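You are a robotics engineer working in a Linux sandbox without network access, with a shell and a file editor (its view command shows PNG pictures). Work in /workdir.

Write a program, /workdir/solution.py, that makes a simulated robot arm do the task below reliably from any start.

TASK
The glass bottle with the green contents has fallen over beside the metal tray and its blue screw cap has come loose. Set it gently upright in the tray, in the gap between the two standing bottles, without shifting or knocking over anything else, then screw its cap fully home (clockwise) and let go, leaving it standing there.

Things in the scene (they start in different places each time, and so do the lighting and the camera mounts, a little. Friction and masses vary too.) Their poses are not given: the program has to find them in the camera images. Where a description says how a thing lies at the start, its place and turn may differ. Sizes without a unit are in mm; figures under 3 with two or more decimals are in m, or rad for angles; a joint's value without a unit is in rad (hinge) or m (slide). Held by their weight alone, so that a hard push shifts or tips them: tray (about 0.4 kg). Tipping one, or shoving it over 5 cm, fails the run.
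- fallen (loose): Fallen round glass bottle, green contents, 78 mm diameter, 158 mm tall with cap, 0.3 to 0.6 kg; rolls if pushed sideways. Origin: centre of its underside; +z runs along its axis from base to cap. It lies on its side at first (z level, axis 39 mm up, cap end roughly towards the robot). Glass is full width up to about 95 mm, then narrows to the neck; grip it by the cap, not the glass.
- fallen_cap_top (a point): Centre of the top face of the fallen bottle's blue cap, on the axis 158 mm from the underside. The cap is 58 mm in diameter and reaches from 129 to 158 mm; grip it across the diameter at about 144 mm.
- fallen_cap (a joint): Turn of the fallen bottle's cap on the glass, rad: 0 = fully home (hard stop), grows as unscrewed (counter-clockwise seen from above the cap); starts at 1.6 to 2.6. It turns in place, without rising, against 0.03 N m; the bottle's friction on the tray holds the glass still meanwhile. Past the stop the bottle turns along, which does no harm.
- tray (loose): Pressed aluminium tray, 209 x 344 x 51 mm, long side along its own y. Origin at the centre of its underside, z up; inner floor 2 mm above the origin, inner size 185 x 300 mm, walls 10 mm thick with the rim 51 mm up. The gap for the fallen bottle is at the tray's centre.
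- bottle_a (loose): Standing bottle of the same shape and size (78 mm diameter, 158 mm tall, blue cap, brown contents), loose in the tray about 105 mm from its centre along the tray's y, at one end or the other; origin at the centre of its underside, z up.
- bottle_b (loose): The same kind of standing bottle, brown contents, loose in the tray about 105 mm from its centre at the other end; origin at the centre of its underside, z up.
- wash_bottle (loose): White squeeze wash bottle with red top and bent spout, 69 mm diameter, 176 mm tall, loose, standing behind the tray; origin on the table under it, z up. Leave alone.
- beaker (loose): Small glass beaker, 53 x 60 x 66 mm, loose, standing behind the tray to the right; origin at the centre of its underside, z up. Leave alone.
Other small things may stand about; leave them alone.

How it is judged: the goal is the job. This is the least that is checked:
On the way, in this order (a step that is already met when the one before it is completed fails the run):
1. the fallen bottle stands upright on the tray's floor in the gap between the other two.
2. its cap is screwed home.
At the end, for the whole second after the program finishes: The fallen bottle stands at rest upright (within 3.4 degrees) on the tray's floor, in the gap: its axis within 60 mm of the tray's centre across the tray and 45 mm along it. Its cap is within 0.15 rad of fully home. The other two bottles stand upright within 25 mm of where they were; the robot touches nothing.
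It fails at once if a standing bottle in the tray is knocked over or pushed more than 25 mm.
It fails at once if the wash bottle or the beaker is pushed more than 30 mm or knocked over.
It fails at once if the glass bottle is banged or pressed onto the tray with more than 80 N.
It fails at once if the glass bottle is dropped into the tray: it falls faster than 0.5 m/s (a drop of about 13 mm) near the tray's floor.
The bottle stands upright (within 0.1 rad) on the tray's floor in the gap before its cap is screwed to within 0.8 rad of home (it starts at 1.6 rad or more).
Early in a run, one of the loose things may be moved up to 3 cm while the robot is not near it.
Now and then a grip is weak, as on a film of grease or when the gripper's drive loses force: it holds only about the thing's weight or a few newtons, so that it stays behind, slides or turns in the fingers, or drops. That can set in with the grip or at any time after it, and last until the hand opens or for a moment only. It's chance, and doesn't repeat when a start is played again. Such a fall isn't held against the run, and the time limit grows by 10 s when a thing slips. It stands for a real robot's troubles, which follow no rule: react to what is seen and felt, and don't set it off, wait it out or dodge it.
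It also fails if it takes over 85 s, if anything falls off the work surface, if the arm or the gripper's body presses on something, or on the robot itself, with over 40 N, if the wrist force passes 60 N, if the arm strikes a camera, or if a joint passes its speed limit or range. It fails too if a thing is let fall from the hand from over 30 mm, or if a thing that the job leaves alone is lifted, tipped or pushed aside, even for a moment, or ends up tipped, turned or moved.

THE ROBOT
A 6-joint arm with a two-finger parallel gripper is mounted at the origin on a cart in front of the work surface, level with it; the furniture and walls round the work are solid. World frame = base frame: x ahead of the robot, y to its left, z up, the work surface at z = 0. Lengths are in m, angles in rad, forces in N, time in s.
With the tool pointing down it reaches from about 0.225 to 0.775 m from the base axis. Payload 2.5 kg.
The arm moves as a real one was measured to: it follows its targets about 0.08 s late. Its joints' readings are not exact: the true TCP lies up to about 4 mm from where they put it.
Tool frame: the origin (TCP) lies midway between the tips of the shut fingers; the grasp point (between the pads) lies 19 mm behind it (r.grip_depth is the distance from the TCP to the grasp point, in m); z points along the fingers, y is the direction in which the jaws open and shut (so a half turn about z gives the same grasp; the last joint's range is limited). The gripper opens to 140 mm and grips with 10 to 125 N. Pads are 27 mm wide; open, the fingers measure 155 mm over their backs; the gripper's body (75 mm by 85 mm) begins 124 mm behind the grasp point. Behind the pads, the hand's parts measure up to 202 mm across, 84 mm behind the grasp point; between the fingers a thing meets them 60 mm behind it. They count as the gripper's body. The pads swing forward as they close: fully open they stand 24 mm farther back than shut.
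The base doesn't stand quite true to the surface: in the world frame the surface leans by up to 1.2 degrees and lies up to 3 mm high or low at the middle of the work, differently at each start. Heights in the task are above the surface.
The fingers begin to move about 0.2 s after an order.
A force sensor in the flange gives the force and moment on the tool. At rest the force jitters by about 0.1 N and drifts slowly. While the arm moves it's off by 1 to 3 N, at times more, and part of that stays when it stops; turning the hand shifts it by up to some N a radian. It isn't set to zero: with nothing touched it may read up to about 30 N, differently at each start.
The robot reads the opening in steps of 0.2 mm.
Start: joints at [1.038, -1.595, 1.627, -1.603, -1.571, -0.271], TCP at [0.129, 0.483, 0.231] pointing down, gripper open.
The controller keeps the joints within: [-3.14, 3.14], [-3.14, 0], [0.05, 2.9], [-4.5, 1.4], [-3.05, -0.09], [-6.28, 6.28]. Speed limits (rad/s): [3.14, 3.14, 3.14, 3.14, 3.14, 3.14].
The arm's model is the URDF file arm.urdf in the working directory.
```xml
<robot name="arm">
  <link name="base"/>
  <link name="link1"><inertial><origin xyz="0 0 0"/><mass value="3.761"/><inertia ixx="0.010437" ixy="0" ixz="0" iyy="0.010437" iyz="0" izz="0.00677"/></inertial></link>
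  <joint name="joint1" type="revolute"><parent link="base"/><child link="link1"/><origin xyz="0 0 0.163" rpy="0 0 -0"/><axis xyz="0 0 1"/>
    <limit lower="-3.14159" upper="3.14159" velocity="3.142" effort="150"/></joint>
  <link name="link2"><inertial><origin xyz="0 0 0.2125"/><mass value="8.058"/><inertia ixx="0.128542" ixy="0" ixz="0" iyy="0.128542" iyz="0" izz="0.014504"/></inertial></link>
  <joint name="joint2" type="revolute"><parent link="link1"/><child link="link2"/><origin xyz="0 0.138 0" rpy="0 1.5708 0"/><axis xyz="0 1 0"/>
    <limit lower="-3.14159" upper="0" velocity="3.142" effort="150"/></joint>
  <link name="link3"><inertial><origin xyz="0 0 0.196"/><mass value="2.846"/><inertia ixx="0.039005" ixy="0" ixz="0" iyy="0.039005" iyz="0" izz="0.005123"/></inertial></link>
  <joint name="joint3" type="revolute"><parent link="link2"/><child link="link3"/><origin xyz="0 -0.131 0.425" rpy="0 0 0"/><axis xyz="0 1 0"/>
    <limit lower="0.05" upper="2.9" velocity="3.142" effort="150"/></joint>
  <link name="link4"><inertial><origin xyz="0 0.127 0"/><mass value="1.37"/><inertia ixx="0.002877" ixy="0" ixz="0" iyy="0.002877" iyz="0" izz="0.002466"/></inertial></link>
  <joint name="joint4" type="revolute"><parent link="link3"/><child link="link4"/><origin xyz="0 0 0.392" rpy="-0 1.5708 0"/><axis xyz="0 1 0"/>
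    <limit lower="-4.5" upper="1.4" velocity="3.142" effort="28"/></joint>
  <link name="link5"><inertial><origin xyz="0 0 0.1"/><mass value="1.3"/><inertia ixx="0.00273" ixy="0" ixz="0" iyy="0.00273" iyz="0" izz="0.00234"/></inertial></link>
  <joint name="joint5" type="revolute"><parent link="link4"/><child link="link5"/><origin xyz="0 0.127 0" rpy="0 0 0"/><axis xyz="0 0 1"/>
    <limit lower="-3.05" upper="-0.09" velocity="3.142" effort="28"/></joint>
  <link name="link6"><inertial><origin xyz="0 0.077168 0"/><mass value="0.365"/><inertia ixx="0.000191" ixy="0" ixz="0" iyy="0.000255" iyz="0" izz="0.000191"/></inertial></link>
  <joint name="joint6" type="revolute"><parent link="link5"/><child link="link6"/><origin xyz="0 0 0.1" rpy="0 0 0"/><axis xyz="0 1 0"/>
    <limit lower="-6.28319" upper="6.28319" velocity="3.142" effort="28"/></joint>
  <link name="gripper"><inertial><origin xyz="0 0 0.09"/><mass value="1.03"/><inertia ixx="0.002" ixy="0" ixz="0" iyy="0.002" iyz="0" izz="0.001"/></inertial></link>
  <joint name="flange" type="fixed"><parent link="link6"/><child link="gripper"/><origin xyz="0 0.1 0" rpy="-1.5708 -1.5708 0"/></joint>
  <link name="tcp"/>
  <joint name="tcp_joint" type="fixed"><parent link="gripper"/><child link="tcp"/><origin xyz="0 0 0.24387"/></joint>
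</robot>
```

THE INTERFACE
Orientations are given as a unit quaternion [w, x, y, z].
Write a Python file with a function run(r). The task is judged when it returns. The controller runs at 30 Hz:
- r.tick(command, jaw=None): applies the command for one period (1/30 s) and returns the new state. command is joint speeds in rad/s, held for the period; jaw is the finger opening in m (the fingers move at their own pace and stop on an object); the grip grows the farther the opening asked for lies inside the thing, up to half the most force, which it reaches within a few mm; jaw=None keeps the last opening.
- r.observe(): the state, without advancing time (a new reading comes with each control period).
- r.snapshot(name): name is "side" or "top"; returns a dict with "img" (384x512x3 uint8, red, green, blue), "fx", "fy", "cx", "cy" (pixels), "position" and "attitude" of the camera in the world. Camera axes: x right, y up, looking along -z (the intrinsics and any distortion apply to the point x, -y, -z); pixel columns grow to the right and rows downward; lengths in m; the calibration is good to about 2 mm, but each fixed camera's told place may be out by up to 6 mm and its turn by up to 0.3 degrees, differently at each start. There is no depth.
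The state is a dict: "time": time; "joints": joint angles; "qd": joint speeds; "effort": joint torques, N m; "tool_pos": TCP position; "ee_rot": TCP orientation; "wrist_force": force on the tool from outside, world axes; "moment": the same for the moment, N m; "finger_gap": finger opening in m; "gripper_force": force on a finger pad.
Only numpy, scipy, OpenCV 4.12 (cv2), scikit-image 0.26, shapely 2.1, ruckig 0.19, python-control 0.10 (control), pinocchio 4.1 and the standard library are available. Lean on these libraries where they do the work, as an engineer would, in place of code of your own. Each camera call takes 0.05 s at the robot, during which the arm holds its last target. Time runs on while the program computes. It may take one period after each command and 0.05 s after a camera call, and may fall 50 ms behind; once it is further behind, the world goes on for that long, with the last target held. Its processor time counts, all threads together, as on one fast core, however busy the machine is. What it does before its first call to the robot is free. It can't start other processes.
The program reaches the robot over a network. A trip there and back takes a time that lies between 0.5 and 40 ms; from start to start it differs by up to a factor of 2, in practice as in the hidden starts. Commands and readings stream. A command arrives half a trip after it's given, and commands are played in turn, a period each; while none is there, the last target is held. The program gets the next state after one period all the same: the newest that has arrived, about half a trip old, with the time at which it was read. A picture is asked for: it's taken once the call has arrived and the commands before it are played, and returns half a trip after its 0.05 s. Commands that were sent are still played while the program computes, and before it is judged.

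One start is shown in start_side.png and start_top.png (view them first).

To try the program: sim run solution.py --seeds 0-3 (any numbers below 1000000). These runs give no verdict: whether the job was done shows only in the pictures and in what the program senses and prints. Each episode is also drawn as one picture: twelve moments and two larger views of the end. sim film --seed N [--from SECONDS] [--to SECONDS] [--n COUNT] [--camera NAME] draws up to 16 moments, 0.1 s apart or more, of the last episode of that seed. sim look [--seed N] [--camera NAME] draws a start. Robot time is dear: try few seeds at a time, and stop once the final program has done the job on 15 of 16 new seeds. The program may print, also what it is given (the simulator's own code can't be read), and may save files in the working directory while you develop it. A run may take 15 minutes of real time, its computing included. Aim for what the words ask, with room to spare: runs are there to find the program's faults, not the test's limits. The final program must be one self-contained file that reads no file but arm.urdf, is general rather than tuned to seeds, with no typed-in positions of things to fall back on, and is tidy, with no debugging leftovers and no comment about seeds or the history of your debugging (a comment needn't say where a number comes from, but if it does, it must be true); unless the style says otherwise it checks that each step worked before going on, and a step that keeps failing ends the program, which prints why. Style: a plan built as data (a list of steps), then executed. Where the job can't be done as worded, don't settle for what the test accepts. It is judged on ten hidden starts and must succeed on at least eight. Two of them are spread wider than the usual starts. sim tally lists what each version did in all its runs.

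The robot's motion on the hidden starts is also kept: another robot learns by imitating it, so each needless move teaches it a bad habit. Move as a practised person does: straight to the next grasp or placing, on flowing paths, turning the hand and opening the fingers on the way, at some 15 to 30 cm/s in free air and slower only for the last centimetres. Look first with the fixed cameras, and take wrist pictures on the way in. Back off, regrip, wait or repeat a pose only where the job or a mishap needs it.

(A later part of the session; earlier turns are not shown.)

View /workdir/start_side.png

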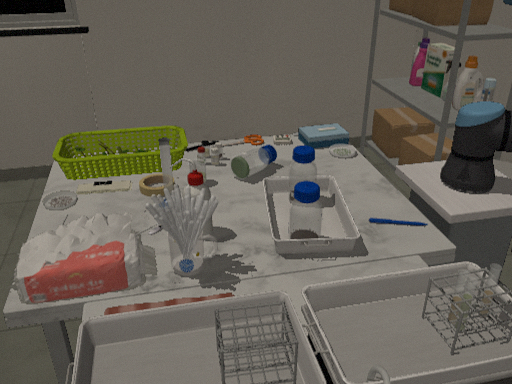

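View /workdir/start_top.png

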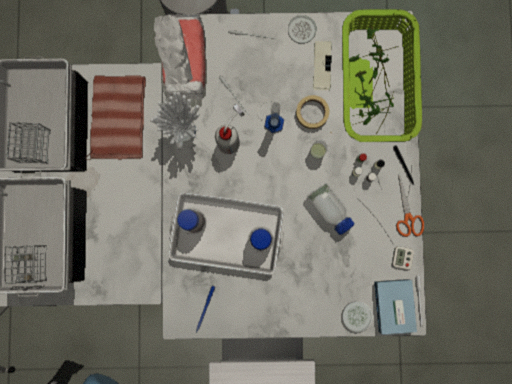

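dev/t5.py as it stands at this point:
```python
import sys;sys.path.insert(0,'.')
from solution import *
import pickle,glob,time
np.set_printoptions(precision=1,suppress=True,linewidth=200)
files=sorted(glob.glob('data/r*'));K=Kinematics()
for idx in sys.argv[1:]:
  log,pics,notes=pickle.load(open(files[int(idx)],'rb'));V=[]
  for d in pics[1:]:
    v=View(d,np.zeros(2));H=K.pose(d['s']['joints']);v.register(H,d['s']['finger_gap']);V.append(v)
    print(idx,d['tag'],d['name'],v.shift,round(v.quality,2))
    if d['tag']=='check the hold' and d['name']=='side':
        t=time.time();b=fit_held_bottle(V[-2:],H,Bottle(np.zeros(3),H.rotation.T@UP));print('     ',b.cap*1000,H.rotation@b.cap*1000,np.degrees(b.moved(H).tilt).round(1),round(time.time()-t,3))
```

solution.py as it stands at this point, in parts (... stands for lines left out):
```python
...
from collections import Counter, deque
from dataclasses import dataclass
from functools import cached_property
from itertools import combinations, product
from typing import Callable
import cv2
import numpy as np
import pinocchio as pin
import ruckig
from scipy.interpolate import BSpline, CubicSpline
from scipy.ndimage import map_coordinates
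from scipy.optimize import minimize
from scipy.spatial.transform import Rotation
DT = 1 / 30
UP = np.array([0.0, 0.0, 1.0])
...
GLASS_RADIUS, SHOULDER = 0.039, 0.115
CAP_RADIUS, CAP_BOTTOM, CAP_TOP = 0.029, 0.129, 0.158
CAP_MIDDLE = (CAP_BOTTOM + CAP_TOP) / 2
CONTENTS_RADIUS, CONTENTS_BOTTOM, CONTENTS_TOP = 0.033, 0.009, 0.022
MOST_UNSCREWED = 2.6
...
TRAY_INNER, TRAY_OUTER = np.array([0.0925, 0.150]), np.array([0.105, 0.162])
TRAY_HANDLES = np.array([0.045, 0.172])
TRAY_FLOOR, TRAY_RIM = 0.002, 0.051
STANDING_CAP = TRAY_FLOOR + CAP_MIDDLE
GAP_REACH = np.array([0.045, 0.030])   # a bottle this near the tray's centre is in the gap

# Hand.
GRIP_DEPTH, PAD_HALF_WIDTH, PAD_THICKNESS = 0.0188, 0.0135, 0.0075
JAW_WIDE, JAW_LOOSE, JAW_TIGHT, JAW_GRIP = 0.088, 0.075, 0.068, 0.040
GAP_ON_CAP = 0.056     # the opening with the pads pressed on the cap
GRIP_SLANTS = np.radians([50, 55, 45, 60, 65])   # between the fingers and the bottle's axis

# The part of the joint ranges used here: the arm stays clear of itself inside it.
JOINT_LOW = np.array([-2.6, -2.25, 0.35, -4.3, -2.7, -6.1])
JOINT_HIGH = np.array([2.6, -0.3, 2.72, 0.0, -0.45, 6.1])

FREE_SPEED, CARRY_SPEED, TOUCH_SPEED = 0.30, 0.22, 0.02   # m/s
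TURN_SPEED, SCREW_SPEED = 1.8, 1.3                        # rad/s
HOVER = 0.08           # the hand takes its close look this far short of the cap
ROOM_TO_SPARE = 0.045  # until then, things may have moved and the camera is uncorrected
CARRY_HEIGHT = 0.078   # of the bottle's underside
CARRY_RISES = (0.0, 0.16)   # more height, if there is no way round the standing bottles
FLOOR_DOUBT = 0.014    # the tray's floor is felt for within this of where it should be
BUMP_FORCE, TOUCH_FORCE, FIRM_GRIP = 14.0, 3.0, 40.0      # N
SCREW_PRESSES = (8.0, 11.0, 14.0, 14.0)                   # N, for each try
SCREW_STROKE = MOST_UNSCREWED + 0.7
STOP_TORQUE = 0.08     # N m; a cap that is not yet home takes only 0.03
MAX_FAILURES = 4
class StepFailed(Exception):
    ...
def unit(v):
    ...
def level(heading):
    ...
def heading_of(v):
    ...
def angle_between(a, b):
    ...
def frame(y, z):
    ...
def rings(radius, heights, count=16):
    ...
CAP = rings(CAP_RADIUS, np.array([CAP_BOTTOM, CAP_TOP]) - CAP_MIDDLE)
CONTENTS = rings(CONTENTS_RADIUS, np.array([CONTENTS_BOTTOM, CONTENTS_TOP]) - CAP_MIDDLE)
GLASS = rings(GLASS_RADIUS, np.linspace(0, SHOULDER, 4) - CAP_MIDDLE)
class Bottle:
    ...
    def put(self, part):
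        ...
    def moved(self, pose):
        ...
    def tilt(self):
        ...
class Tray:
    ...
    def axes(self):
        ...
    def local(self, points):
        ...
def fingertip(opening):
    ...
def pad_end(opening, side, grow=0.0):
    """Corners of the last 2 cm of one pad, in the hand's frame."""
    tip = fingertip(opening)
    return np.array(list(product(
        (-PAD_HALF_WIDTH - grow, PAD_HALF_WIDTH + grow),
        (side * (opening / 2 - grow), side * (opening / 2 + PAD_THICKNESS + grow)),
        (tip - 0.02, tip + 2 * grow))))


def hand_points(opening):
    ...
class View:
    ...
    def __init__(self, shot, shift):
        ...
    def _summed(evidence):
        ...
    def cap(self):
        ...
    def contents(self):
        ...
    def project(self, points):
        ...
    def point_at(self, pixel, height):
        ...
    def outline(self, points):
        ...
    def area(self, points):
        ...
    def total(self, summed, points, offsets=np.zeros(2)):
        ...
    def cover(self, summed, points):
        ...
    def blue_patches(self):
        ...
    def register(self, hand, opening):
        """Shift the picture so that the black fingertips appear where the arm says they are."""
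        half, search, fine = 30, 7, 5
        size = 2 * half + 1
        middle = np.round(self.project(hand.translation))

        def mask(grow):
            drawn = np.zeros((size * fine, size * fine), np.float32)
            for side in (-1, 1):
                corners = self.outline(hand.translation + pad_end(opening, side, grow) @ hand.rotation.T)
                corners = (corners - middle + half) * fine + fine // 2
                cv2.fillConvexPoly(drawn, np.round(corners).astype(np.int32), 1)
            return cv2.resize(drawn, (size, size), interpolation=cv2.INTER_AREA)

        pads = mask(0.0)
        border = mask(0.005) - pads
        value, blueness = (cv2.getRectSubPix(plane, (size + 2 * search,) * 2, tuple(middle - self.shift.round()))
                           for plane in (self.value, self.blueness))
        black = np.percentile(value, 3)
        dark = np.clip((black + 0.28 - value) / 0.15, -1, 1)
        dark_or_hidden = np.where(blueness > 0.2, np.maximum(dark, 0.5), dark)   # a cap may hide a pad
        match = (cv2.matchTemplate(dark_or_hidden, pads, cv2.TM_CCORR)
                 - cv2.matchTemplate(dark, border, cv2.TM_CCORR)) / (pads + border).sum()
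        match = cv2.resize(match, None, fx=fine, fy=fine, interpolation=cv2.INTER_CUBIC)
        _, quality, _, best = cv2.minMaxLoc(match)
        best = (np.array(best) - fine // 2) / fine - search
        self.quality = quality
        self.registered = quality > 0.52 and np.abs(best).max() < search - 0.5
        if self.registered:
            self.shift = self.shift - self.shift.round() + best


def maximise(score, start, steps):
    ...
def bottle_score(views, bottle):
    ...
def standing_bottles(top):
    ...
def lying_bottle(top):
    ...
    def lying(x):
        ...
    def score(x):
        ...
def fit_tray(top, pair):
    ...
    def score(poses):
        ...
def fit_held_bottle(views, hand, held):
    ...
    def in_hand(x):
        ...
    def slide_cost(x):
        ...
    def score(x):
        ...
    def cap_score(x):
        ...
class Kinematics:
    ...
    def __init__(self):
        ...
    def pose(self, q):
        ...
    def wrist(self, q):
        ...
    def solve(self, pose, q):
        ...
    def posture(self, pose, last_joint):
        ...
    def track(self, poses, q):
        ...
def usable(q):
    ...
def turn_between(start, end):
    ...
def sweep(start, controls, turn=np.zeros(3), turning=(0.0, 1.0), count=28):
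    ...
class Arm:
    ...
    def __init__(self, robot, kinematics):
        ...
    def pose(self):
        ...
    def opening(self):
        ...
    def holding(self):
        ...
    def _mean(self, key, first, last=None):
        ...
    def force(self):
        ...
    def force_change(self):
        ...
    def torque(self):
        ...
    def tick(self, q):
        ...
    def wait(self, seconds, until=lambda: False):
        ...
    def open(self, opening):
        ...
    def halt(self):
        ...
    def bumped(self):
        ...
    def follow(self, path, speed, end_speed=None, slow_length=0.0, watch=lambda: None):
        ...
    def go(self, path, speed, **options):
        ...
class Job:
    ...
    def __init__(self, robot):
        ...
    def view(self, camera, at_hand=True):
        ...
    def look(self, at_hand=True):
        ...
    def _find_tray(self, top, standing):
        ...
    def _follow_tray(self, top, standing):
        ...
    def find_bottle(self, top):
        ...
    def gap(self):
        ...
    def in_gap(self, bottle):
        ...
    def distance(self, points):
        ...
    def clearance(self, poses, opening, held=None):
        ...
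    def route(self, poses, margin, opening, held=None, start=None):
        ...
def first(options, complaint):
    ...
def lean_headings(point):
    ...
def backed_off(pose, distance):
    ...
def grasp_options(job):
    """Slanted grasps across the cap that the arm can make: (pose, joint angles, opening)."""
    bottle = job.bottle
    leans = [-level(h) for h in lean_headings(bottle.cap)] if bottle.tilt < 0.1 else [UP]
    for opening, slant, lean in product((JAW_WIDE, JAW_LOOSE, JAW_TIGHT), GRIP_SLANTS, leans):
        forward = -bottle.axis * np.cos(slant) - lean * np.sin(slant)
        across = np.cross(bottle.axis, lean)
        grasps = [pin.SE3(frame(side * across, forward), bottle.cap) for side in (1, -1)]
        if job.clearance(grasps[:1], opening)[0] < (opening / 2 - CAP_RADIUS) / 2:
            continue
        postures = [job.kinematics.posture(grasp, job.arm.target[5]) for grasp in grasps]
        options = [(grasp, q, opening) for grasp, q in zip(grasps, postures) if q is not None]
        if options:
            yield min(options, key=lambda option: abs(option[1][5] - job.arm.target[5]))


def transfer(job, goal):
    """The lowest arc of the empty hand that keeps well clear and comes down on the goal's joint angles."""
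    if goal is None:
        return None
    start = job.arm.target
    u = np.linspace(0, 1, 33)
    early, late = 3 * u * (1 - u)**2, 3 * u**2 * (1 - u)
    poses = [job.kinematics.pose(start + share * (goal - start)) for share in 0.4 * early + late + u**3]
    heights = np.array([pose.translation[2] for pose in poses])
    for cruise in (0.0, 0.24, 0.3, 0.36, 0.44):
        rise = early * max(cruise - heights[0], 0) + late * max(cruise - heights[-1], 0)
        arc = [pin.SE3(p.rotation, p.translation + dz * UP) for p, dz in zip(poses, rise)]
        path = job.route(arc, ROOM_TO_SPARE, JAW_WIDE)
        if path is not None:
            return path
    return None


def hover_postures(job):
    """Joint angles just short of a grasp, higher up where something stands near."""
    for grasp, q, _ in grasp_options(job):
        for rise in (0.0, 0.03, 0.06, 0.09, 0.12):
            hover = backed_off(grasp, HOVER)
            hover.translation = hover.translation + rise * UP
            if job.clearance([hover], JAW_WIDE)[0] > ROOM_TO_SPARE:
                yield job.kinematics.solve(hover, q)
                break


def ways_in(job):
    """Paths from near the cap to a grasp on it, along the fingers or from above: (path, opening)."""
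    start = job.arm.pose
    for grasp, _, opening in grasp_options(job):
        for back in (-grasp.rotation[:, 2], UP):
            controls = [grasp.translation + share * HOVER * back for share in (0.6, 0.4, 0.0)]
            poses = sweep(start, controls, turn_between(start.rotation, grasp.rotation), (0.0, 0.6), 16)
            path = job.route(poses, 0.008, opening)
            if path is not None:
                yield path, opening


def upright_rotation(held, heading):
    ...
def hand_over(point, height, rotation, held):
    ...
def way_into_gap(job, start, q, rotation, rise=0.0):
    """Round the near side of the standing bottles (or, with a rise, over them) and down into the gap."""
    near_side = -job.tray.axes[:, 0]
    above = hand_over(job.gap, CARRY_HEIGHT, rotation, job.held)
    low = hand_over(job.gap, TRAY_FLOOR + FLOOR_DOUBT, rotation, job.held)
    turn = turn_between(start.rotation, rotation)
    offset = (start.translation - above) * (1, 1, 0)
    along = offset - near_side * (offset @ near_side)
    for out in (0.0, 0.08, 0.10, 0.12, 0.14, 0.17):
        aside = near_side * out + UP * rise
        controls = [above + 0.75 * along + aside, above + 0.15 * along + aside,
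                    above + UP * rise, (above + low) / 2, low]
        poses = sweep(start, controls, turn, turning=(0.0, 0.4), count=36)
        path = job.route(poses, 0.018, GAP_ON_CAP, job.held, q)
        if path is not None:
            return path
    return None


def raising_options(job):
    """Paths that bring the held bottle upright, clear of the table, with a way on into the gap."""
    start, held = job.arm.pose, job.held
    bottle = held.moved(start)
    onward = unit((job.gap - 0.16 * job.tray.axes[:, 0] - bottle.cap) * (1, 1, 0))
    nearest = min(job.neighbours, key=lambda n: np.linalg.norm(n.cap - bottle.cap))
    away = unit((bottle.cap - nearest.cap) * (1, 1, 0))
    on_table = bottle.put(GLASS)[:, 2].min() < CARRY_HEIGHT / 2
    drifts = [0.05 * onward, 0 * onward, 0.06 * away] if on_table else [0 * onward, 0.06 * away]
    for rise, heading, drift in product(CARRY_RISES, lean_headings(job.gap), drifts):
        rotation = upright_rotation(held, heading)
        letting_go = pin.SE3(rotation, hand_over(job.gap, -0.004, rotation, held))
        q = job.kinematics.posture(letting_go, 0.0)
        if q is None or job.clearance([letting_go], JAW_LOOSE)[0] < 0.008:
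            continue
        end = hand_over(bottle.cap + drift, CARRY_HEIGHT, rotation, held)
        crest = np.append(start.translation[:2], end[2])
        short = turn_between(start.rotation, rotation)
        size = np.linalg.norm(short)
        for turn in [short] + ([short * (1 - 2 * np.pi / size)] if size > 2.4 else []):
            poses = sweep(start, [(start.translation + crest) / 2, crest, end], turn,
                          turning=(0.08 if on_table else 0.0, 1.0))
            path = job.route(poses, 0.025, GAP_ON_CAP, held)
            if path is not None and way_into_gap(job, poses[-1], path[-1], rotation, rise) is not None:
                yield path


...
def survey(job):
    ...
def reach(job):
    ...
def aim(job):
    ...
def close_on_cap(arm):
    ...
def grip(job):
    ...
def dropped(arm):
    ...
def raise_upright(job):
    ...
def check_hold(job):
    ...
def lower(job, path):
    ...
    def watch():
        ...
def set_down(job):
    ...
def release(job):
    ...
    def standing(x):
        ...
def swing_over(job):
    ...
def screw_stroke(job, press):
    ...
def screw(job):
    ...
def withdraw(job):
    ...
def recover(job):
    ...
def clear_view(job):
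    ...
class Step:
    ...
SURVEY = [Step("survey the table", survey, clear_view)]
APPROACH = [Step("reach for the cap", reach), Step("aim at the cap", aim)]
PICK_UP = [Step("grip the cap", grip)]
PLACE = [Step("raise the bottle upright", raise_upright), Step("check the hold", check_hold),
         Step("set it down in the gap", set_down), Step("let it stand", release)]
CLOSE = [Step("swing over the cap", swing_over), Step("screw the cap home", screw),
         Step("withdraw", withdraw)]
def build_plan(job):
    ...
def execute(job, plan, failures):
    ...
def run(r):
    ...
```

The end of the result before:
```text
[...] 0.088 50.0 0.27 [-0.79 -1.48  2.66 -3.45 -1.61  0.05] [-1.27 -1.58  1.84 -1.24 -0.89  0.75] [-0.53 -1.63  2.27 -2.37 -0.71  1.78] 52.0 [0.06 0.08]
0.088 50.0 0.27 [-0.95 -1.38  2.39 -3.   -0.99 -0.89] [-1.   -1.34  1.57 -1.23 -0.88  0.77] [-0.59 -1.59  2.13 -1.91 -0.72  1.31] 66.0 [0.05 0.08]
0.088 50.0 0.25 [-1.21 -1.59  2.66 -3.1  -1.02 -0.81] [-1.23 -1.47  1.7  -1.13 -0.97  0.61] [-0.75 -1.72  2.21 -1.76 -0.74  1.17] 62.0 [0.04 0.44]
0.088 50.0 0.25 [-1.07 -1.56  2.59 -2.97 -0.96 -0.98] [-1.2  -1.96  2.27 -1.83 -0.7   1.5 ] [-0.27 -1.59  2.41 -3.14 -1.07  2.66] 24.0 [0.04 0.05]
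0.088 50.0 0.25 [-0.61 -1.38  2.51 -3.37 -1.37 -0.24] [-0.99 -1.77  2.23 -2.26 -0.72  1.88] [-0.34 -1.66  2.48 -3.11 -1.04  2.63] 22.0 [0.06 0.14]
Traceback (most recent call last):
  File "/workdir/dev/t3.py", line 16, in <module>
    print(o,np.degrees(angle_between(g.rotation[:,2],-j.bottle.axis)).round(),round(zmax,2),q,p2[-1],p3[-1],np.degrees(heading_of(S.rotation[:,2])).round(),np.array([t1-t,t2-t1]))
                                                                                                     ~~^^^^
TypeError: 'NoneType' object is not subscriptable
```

```bash
cd /workdir; python - <<'E'
s=open('solution.py').read()
def rep(a,b):
    global s
    assert a in s,a
    s=s.replace(a,b)
rep("(black + 0.28 - value) / 0.15","(black + 0.33 - value) / 0.2")
rep("    tip = fingertip(opening)\n    return np.array(list(product(","    tip = fingertip(opening) - 0.001   # the very tip is lost in the blur\n    return np.array(list(product(")
rep('''        _, quality, _, best = cv2.minMaxLoc(match)
        best = (np.array(best) - fine // 2) / fine - search
        self.quality = quality
        self.registered = quality > 0.52 and np.abs(best).max() < search - 0.5
        if self.registered:
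            self.shift = self.shift - self.shift.round() + best
''','''        offsets = (np.indices(match.shape)[::-1].transpose(1, 2, 0) - fine // 2) / fine - search
        shifts = self.shift - self.shift.round() + offsets
        if self.shift.any():   # an earlier correction should still be about right
            match = match - 0.004 * np.sum((shifts - self.shift)**2, axis=-1)
        best = np.unravel_index(np.argmax(match), match.shape)
        self.quality = match[best]
        self.registered = match[best] > 0.5 and np.abs(offsets[best]).max() < search - 0.5
        if self.registered:
            self.shift = shifts[best]
''')
rep("[50, 55, 45, 60, 65]","[45, 50, 55, 60, 65]")
rep('''    leans = [-level(h) for h in lean_headings(bottle.cap)] if bottle.tilt < 0.1 else [UP]
''','''    leans = [-level(h) for h in lean_headings(bottle.cap)] if bottle.tilt < 0.1 else [UP]
    twist = min(job.arm.target[5], 1.2 if bottle.tilt < 0.1 else -1.0)   # leaves room for the turns to come
''')
rep("job.kinematics.posture(grasp, job.arm.target[5])","job.kinematics.posture(grasp, twist)")
rep("abs(option[1][5] - job.arm.target[5])","abs(option[1][5] - twist)")
open('solution.py','w').write(s)
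E
OMP_NUM_THREADS=1 python dev/t5.py -3 -2 -1 | grep -v end
cat > dev/mc.py <<'E'
import sys;sys.path.insert(0,'.')
from solution import *
import solution as S_
import time,pickle,glob
np.set_printoptions(precision=2,suppress=True,linewidth=200)
s0=pickle.load(open(sorted(glob.glob('data/g*'))[0],'rb'))['s']
class Fake:
    def observe(s):return s0
rng=np.random.default_rng(int(sys.argv[1]));N=int(sys.argv[2]);yawr=float(sys.argv[3]);C=Counter();times=[]
while N:
    j=Job(Fake());j.tray=Tray(np.array([rng.uniform(.45,.70),rng.uniform(-.05,.21),0]),rng.uniform(-.33,.33))
    j.neighbours=[Bottle(j.tray.centre+j.tray.axes@[rng.uniform(-.025,.025),k*rng.uniform(.1,.11),STANDING_CAP],UP) for k in(-1,1)]
    j.bottle=Bottle(np.array([rng.uniform(.37,.58),rng.uniform(-.38,-.08),.039]),-level(rng.uniform(-yawr,yawr)))
    P=np.vstack([j.bottle.put(GLASS),j.bottle.put(CAP)]);P[:,2]=0
    if j.distance(P).min()<.025 or np.all(np.abs(j.tray.local(j.bottle.cap))<TRAY_OUTER):continue
    N-=1;T=[time.time()];info=(j.tray.centre[:2],round(j.tray.heading,2),j.bottle.cap[:2],np.degrees(heading_of(-j.bottle.axis)).round())
    try:
        p=first((transfer(j,x) for x in hover_postures(j)),"reach");j.arm.target=p[-1];T.append(time.time())
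        p,o=first(ways_in(j),'in');j.arm.target=p[-1];g=j.arm.pose;j.held=j.bottle.moved(g.inverse());T.append(time.time())
        sl=np.degrees(angle_between(g.rotation[:,2],-j.bottle.axis)).round()
        p=first(raising_options(j),'raise');j.arm.target=p[-1];S=j.arm.pose;T.append(time.time())
        p=first((way_into_gap(j,S,p[-1],S.rotation,r) for r in CARRY_RISES),'gap');T.append(time.time())
        hi=max(j.kinematics.pose(q).translation[2] for q in p)>.26
        j.arm.target=p[-1];j.bottle=j.held.moved(j.arm.pose);j.held=None
        j.arm.go=lambda p,*a,**k:setattr(j.arm,'target',p[-1]);j.arm.wait=lambda *a:0;swing_over(j)
        C['ok']+=1;C[f'slant{sl}']+=1;C[f'open{o}']+=1;C['high']+=hi;C['q6']+=j.arm.target[5]>2.9
        C[f'head{round(np.degrees(heading_of(S.rotation[:,2])-heading_of(j.gap)))}']+=1;times.append(np.diff(T))
        if hi:print('high',info,sl,np.diff(T))
    except StepFailed as e:print('FAIL',e,info,round(time.time()-T[0],1));C['fail']+=1
print(sorted(C.items()));print(np.percentile(times,[50,90,100],axis=0))
E
OMP_NUM_THREADS=1 python dev/mc.py 0 200 1.05
```

```text
-3 aim at the cap top [1.6 3.8] 0.66
-3 check the hold top [1.6 3.4] 0.68
-3 check the hold side [-3.6 -1.2] 0.77
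      [-4.   0.   3.4] [4.4 2.8 0.9] 0.2 0.087
-3 let it stand top [1.4 2.6] 0.68
-2 aim at the cap top [-0.6  0.6] 0.68
-2 check the hold top [0. 0.] 0.52
-2 check the hold side [-0.2  1.2] 0.59
      [-0.6  0.  -1.8] [-0.8 -0.6  1.6] 1.1 0.087
-2 let it stand top [-0.6 -0.6] 0.62
-1 aim at the cap top [-0.2 -1.2] 0.64
-1 check the hold top [0. 0.] 0.59
-1 check the hold side [0. 0.] 0.47
      [1.8 0.  6.4] [ 3.8  1.7 -5.1] 2.2 0.084
-1 let it stand top [ 0.6 -2.6] 0.65
-1 survey the table top [-0.4 -4.6] 0.59
-1 survey the table top [-0.4 -4.6] 0.59
-1 aim at the cap top [ 0.4 -2.4] 0.55
high (array([0.59, 0.1 ]), 0.23, array([ 0.54, -0.26]), np.float64(40.0)) 45.0 [0.03 0.01 2.22 0.05]
FAIL raise (array([ 0.68, -0.02]), -0.28, array([ 0.4 , -0.18]), np.float64(-22.0)) 0.5
high (array([0.5 , 0.19]), -0.27, array([ 0.54, -0.33]), np.float64(10.0)) 45.0 [0.04 0.01 1.86 0.06]
high (array([0.7 , 0.15]), 0.22, array([ 0.48, -0.32]), np.float64(34.0)) 45.0 [0.02 0.01 1.81 0.05]
high (array([0.61, 0.18]), -0.22, array([ 0.4 , -0.14]), np.float64(-57.0)) 45.0 [0.02 0.01 1.1  0.06]
high (array([0.52, 0.19]), -0.31, array([ 0.47, -0.31]), np.float64(31.0)) 45.0 [0.02 0.01 2.27 0.07]
FAIL reach (array([0.52, 0.1 ]), 0.1, array([ 0.4 , -0.13]), np.float64(-29.0)) 0.3
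high (array([0.5 , 0.07]), 0.32, array([ 0.55, -0.25]), np.float64(46.0)) 45.0 [0.03 0.01 2.   0.06]
high (array([0.66, 0.18]), -0.18, array([ 0.49, -0.32]), np.float64(32.0)) 45.0 [0.03 0.01 1.84 0.05]
high (array([0.61, 0.04]), 0.04, array([ 0.45, -0.33]), np.float64(-14.0)) 45.0 [0.03 0.01 1.48 0.05]
high (array([0.45, 0.17]), -0.0, array([ 0.43, -0.37]), np.float64(-28.0)) 45.0 [0.02 0.01 2.06 0.06]
high (array([0.48, 0.17]), 0.21, array([ 0.43, -0.32]), np.float64(42.0)) 45.0 [0.05 0.01 2.47 0.06]
high (array([0.48, 0.1 ]), -0.27, array([ 0.5 , -0.34]), np.float64(-54.0)) 45.0 [0.03 0.01 1.45 0.06]
high (array([0.46, 0.01]), -0.28, array([ 0.37, -0.37]), np.float64(59.0)) 45.0 [0.03 0.01 1.73 0.04]
high (array([0.57, 0.16]), -0.16, array([ 0.47, -0.37]), np.float64(29.0)) 45.0 [0.02 0.01 1.96 0.06]
high (array([0.45, 0.13]), 0.32, array([ 0.57, -0.27]), np.float64(-9.0)) 45.0 [0.02 0.01 1.61 0.06]
high (array([0.46, 0.12]), -0.32, array([ 0.38, -0.28]), np.float64(-15.0)) 50.0 [0.08 0.01 1.26 0.06]
FAIL raise (array([0.59, 0.06]), -0.27, array([ 0.39, -0.18]), np.float64(-34.0)) 0.5
high (array([0.6 , 0.19]), -0.09, array([ 0.44, -0.38]), np.float64(-23.0)) 45.0 [0.03 0.01 1.08 0.05]
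high (array([0.68, 0.06]), -0.26, array([ 0.44, -0.36]), np.float64(30.0)) 45.0 [0.02 0.01 1.98 0.06]
high (array([0.48, 0.19]), 0.23, array([ 0.52, -0.35]), np.float64(59.0)) 45.0 [0.03 0.01 1.24 0.06]
high (array([0.61, 0.12]), -0.26, array([ 0.44, -0.33]), np.float64(-4.0)) 45.0 [0.03 0.01 2.04 0.06]
high (array([0.68, 0.13]), -0.09, array([ 0.38, -0.33]), np.float64(-22.0)) 45.0 [0.09 0.01 1.43 0.06]
high (array([0.46, 0.05]), 0.24, array([ 0.46, -0.31]), np.float64(25.0)) 45.0 [0.02 0.01 2.41 0.06]
FAIL raise (array([ 0.48, -0.04]), 0.09, array([ 0.55, -0.26]), np.float64(-37.0)) 0.3
high (array([0.63, 0.16]), -0.24, array([ 0.5 , -0.25]), np.float64(36.0)) 45.0 [0.04 0.01 2.16 0.06]
high (array([0.47, 0.11]), 0.21, array([ 0.51, -0.38]), np.float64(-55.0)) 45.0 [0.03 0.02 1.01 0.06]
high (array([0.7 , 0.17]), 0.15, array([ 0.47, -0.36]), np.float64(-24.0)) 45.0 [0.02 0.01 1.37 0.07]
high (array([0.49, 0.18]), -0.16, array([ 0.42, -0.28]), np.float64(7.0)) 45.0 [0.03 0.01 1.37 0.06]
FAIL reach (array([0.6 , 0.02]), -0.01, array([ 0.37, -0.17]), np.float64(-36.0)) 0.2
high (array([0.5 , 0.15]), 0.02, array([ 0.38, -0.37]), np.float64(-27.0)) 45.0 [0.03 0.01 1.8  0.06]
high (array([0.51, 0.11]), -0.2, array([ 0.56, -0.28]), np.float64(4.0)) 45.0 [0.03 0.01 1.77 0.06]
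high (array([0.61, 0.09]), 0.05, array([ 0.57, -0.36]), np.float64(34.0)) 45.0 [0.03 0.01 1.75 0.06]
[('fail', 5), ('head-50', 1), ('head10', 43), ('head25', 59), ('head40', 46), ('head55', 36), ('head70', 8), ('head90', 2), ('high', np.int64(28)), ('ok', 195), ('open0.075', 1), ('open0.088', 194), ('q6', np.int64(0)), ('slant45.0', 170), ('slant50.0', 11), ('slant55.0', 10), ('slant60.0', 4)]
[[0.03 0.01 0.07 0.04]
 [0.08 0.02 1.45 0.06]
 [0.1  0.02 2.47 0.08]]
```

```bash
cd /workdir; python - <<'E'
s=open('solution.py').read()
def rep(a,b):
    global s
    assert a in s,a
    s=s.replace(a,b)
def between(a,b,new):
    global s
    i=s.index(a);j=s.index(b,i);s=s[:i]+new+s[j:]
rep("(black + 0.33 - value) / 0.2","(black + 0.25 - value) / 0.13")
rep("fingertip(opening) - 0.001 ","fingertip(opening) - 0.002 ")
rep("2.72, 0.0","2.78, 0.0")
between("    near_side = -job.tray.axes[:, 0]\n    above","        poses = sweep(start, controls, turn, turning=(0.0, 0.4)",'''    above = hand_over(job.gap, CARRY_HEIGHT, rotation, job.held)
    low = hand_over(job.gap, TRAY_FLOOR + FLOOR_DOUBT, rotation, job.held)
    turn = turn_between(start.rotation, rotation)
    across, along = (start.translation - above) @ job.tray.axes[:, :2]
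    corners = [(across * 0.6, along * 0.6, across * 0.2)]
    corners += [(-out, np.clip(1.1 * along, -wide, wide), -out)
                for out, wide in product((0.11, 0.13, 0.16), (0.16, 0.24))]
    for first_across, first_along, second_across in corners:
        bends = ((first_across, first_along, rise), (second_across, 0.1 * first_along, rise), (0, 0, rise))
        controls = [above + job.tray.axes @ bend for bend in bends] + [(above + low) / 2, low]
''')
between("    drifts = [0.05","    for rise, heading",'''    drifts = [0 * onward, 0.06 * away]
    if on_table:
        drifts = [0.05 * onward, *drifts, -0.1 * bottle.axis * (1, 1, 0)]
''')
rep("        crest = np.append(start.translation[:2], end[2])\n","        crest = np.append((start.translation + 0.4 * drift)[:2], end[2])\n")
rep("[(start.translation + crest) / 2, crest, end]","[start.translation + 0.5 * (end[2] - start.translation[2]) * UP, crest, end]")
rep("path = job.route(poses, 0.025, GAP_ON_CAP, held)","path = job.route(poses, 0.018, GAP_ON_CAP, held)")
between("        for rise in (0.0, 0.03","def ways_in",'''        for back, rise in product((HOVER, HOVER / 2), (0.0, 0.03, 0.06, 0.09, 0.12)):
            hover = backed_off(grasp, back)
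            hover.translation = hover.translation + (rise + HOVER - back) * UP
            if job.clearance([hover], JAW_WIDE)[0] > ROOM_TO_SPARE:
                posture = job.kinematics.solve(hover, q)
                if posture is not None and usable(posture):
                    yield posture
                    break


''')
rep('''    if goal is None:
        return None
    start = job.arm.target''','''    start = job.arm.target''')
open('solution.py','w').write(s)
E
OMP_NUM_THREADS=1 python dev/t5.py -3 -2 -1 | grep -v end;OMP_NUM_THREADS=1 python dev/mc.py 0 300 1.05
```

```text
-3 aim at the cap top [1.6 3.8] 0.65
-3 check the hold top [1.6 3.4] 0.76
-3 check the hold side [-3.6 -0.8] 0.77
      [-5.1  0.   2.6] [4.5 2.8 2.2] 0.1 0.064
-3 let it stand top [1.4 2.6] 0.65
-2 aim at the cap top [-0.6  0.6] 0.67
-2 check the hold top [-0.4  0.4] 0.63
-2 check the hold side [-0.4  1.4] 0.76
      [-1.4  0.  -2. ] [-0.5 -0.4  2.3] 0.9 0.065
-2 let it stand top [-0.4 -0.4] 0.66
-1 aim at the cap top [-0.4 -0.8] 0.64
-1 check the hold top [-0.4 -2.4] 0.69
-1 check the hold side [-2.6  3. ] 0.74
      [-2.   0.  -3.6] [-1.7 -0.7  3.7] 0.7 0.069
-1 let it stand top [ 0.6 -2.6] 0.62
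-1 survey the table top [-0.4 -4.6] 0.63
-1 survey the table top [-0.4 -4.6] 0.63
-1 aim at the cap top [ 0.4 -2.6] 0.58
FAIL reach (array([0.52, 0.1 ]), 0.1, array([ 0.4 , -0.13]), np.float64(-29.0)) 0.4
FAIL raise (array([ 0.48, -0.04]), 0.09, array([ 0.55, -0.26]), np.float64(-37.0)) 0.2
FAIL reach (array([0.6 , 0.02]), -0.01, array([ 0.37, -0.17]), np.float64(-36.0)) 0.4
[('fail', 3), ('head-50', 3), ('head10', 56), ('head145', 1), ('head25', 87), ('head40', 75), ('head55', 66), ('head70', 9), ('high', np.int64(0)), ('ok', 297), ('open0.075', 1), ('open0.088', 296), ('q6', np.int64(0)), ('slant45.0', 269), ('slant50.0', 16), ('slant55.0', 8), ('slant60.0', 4)]
[[0.03 0.01 0.06 0.02]
 [0.09 0.02 0.66 0.04]
 [0.2  0.04 2.03 0.07]]
```

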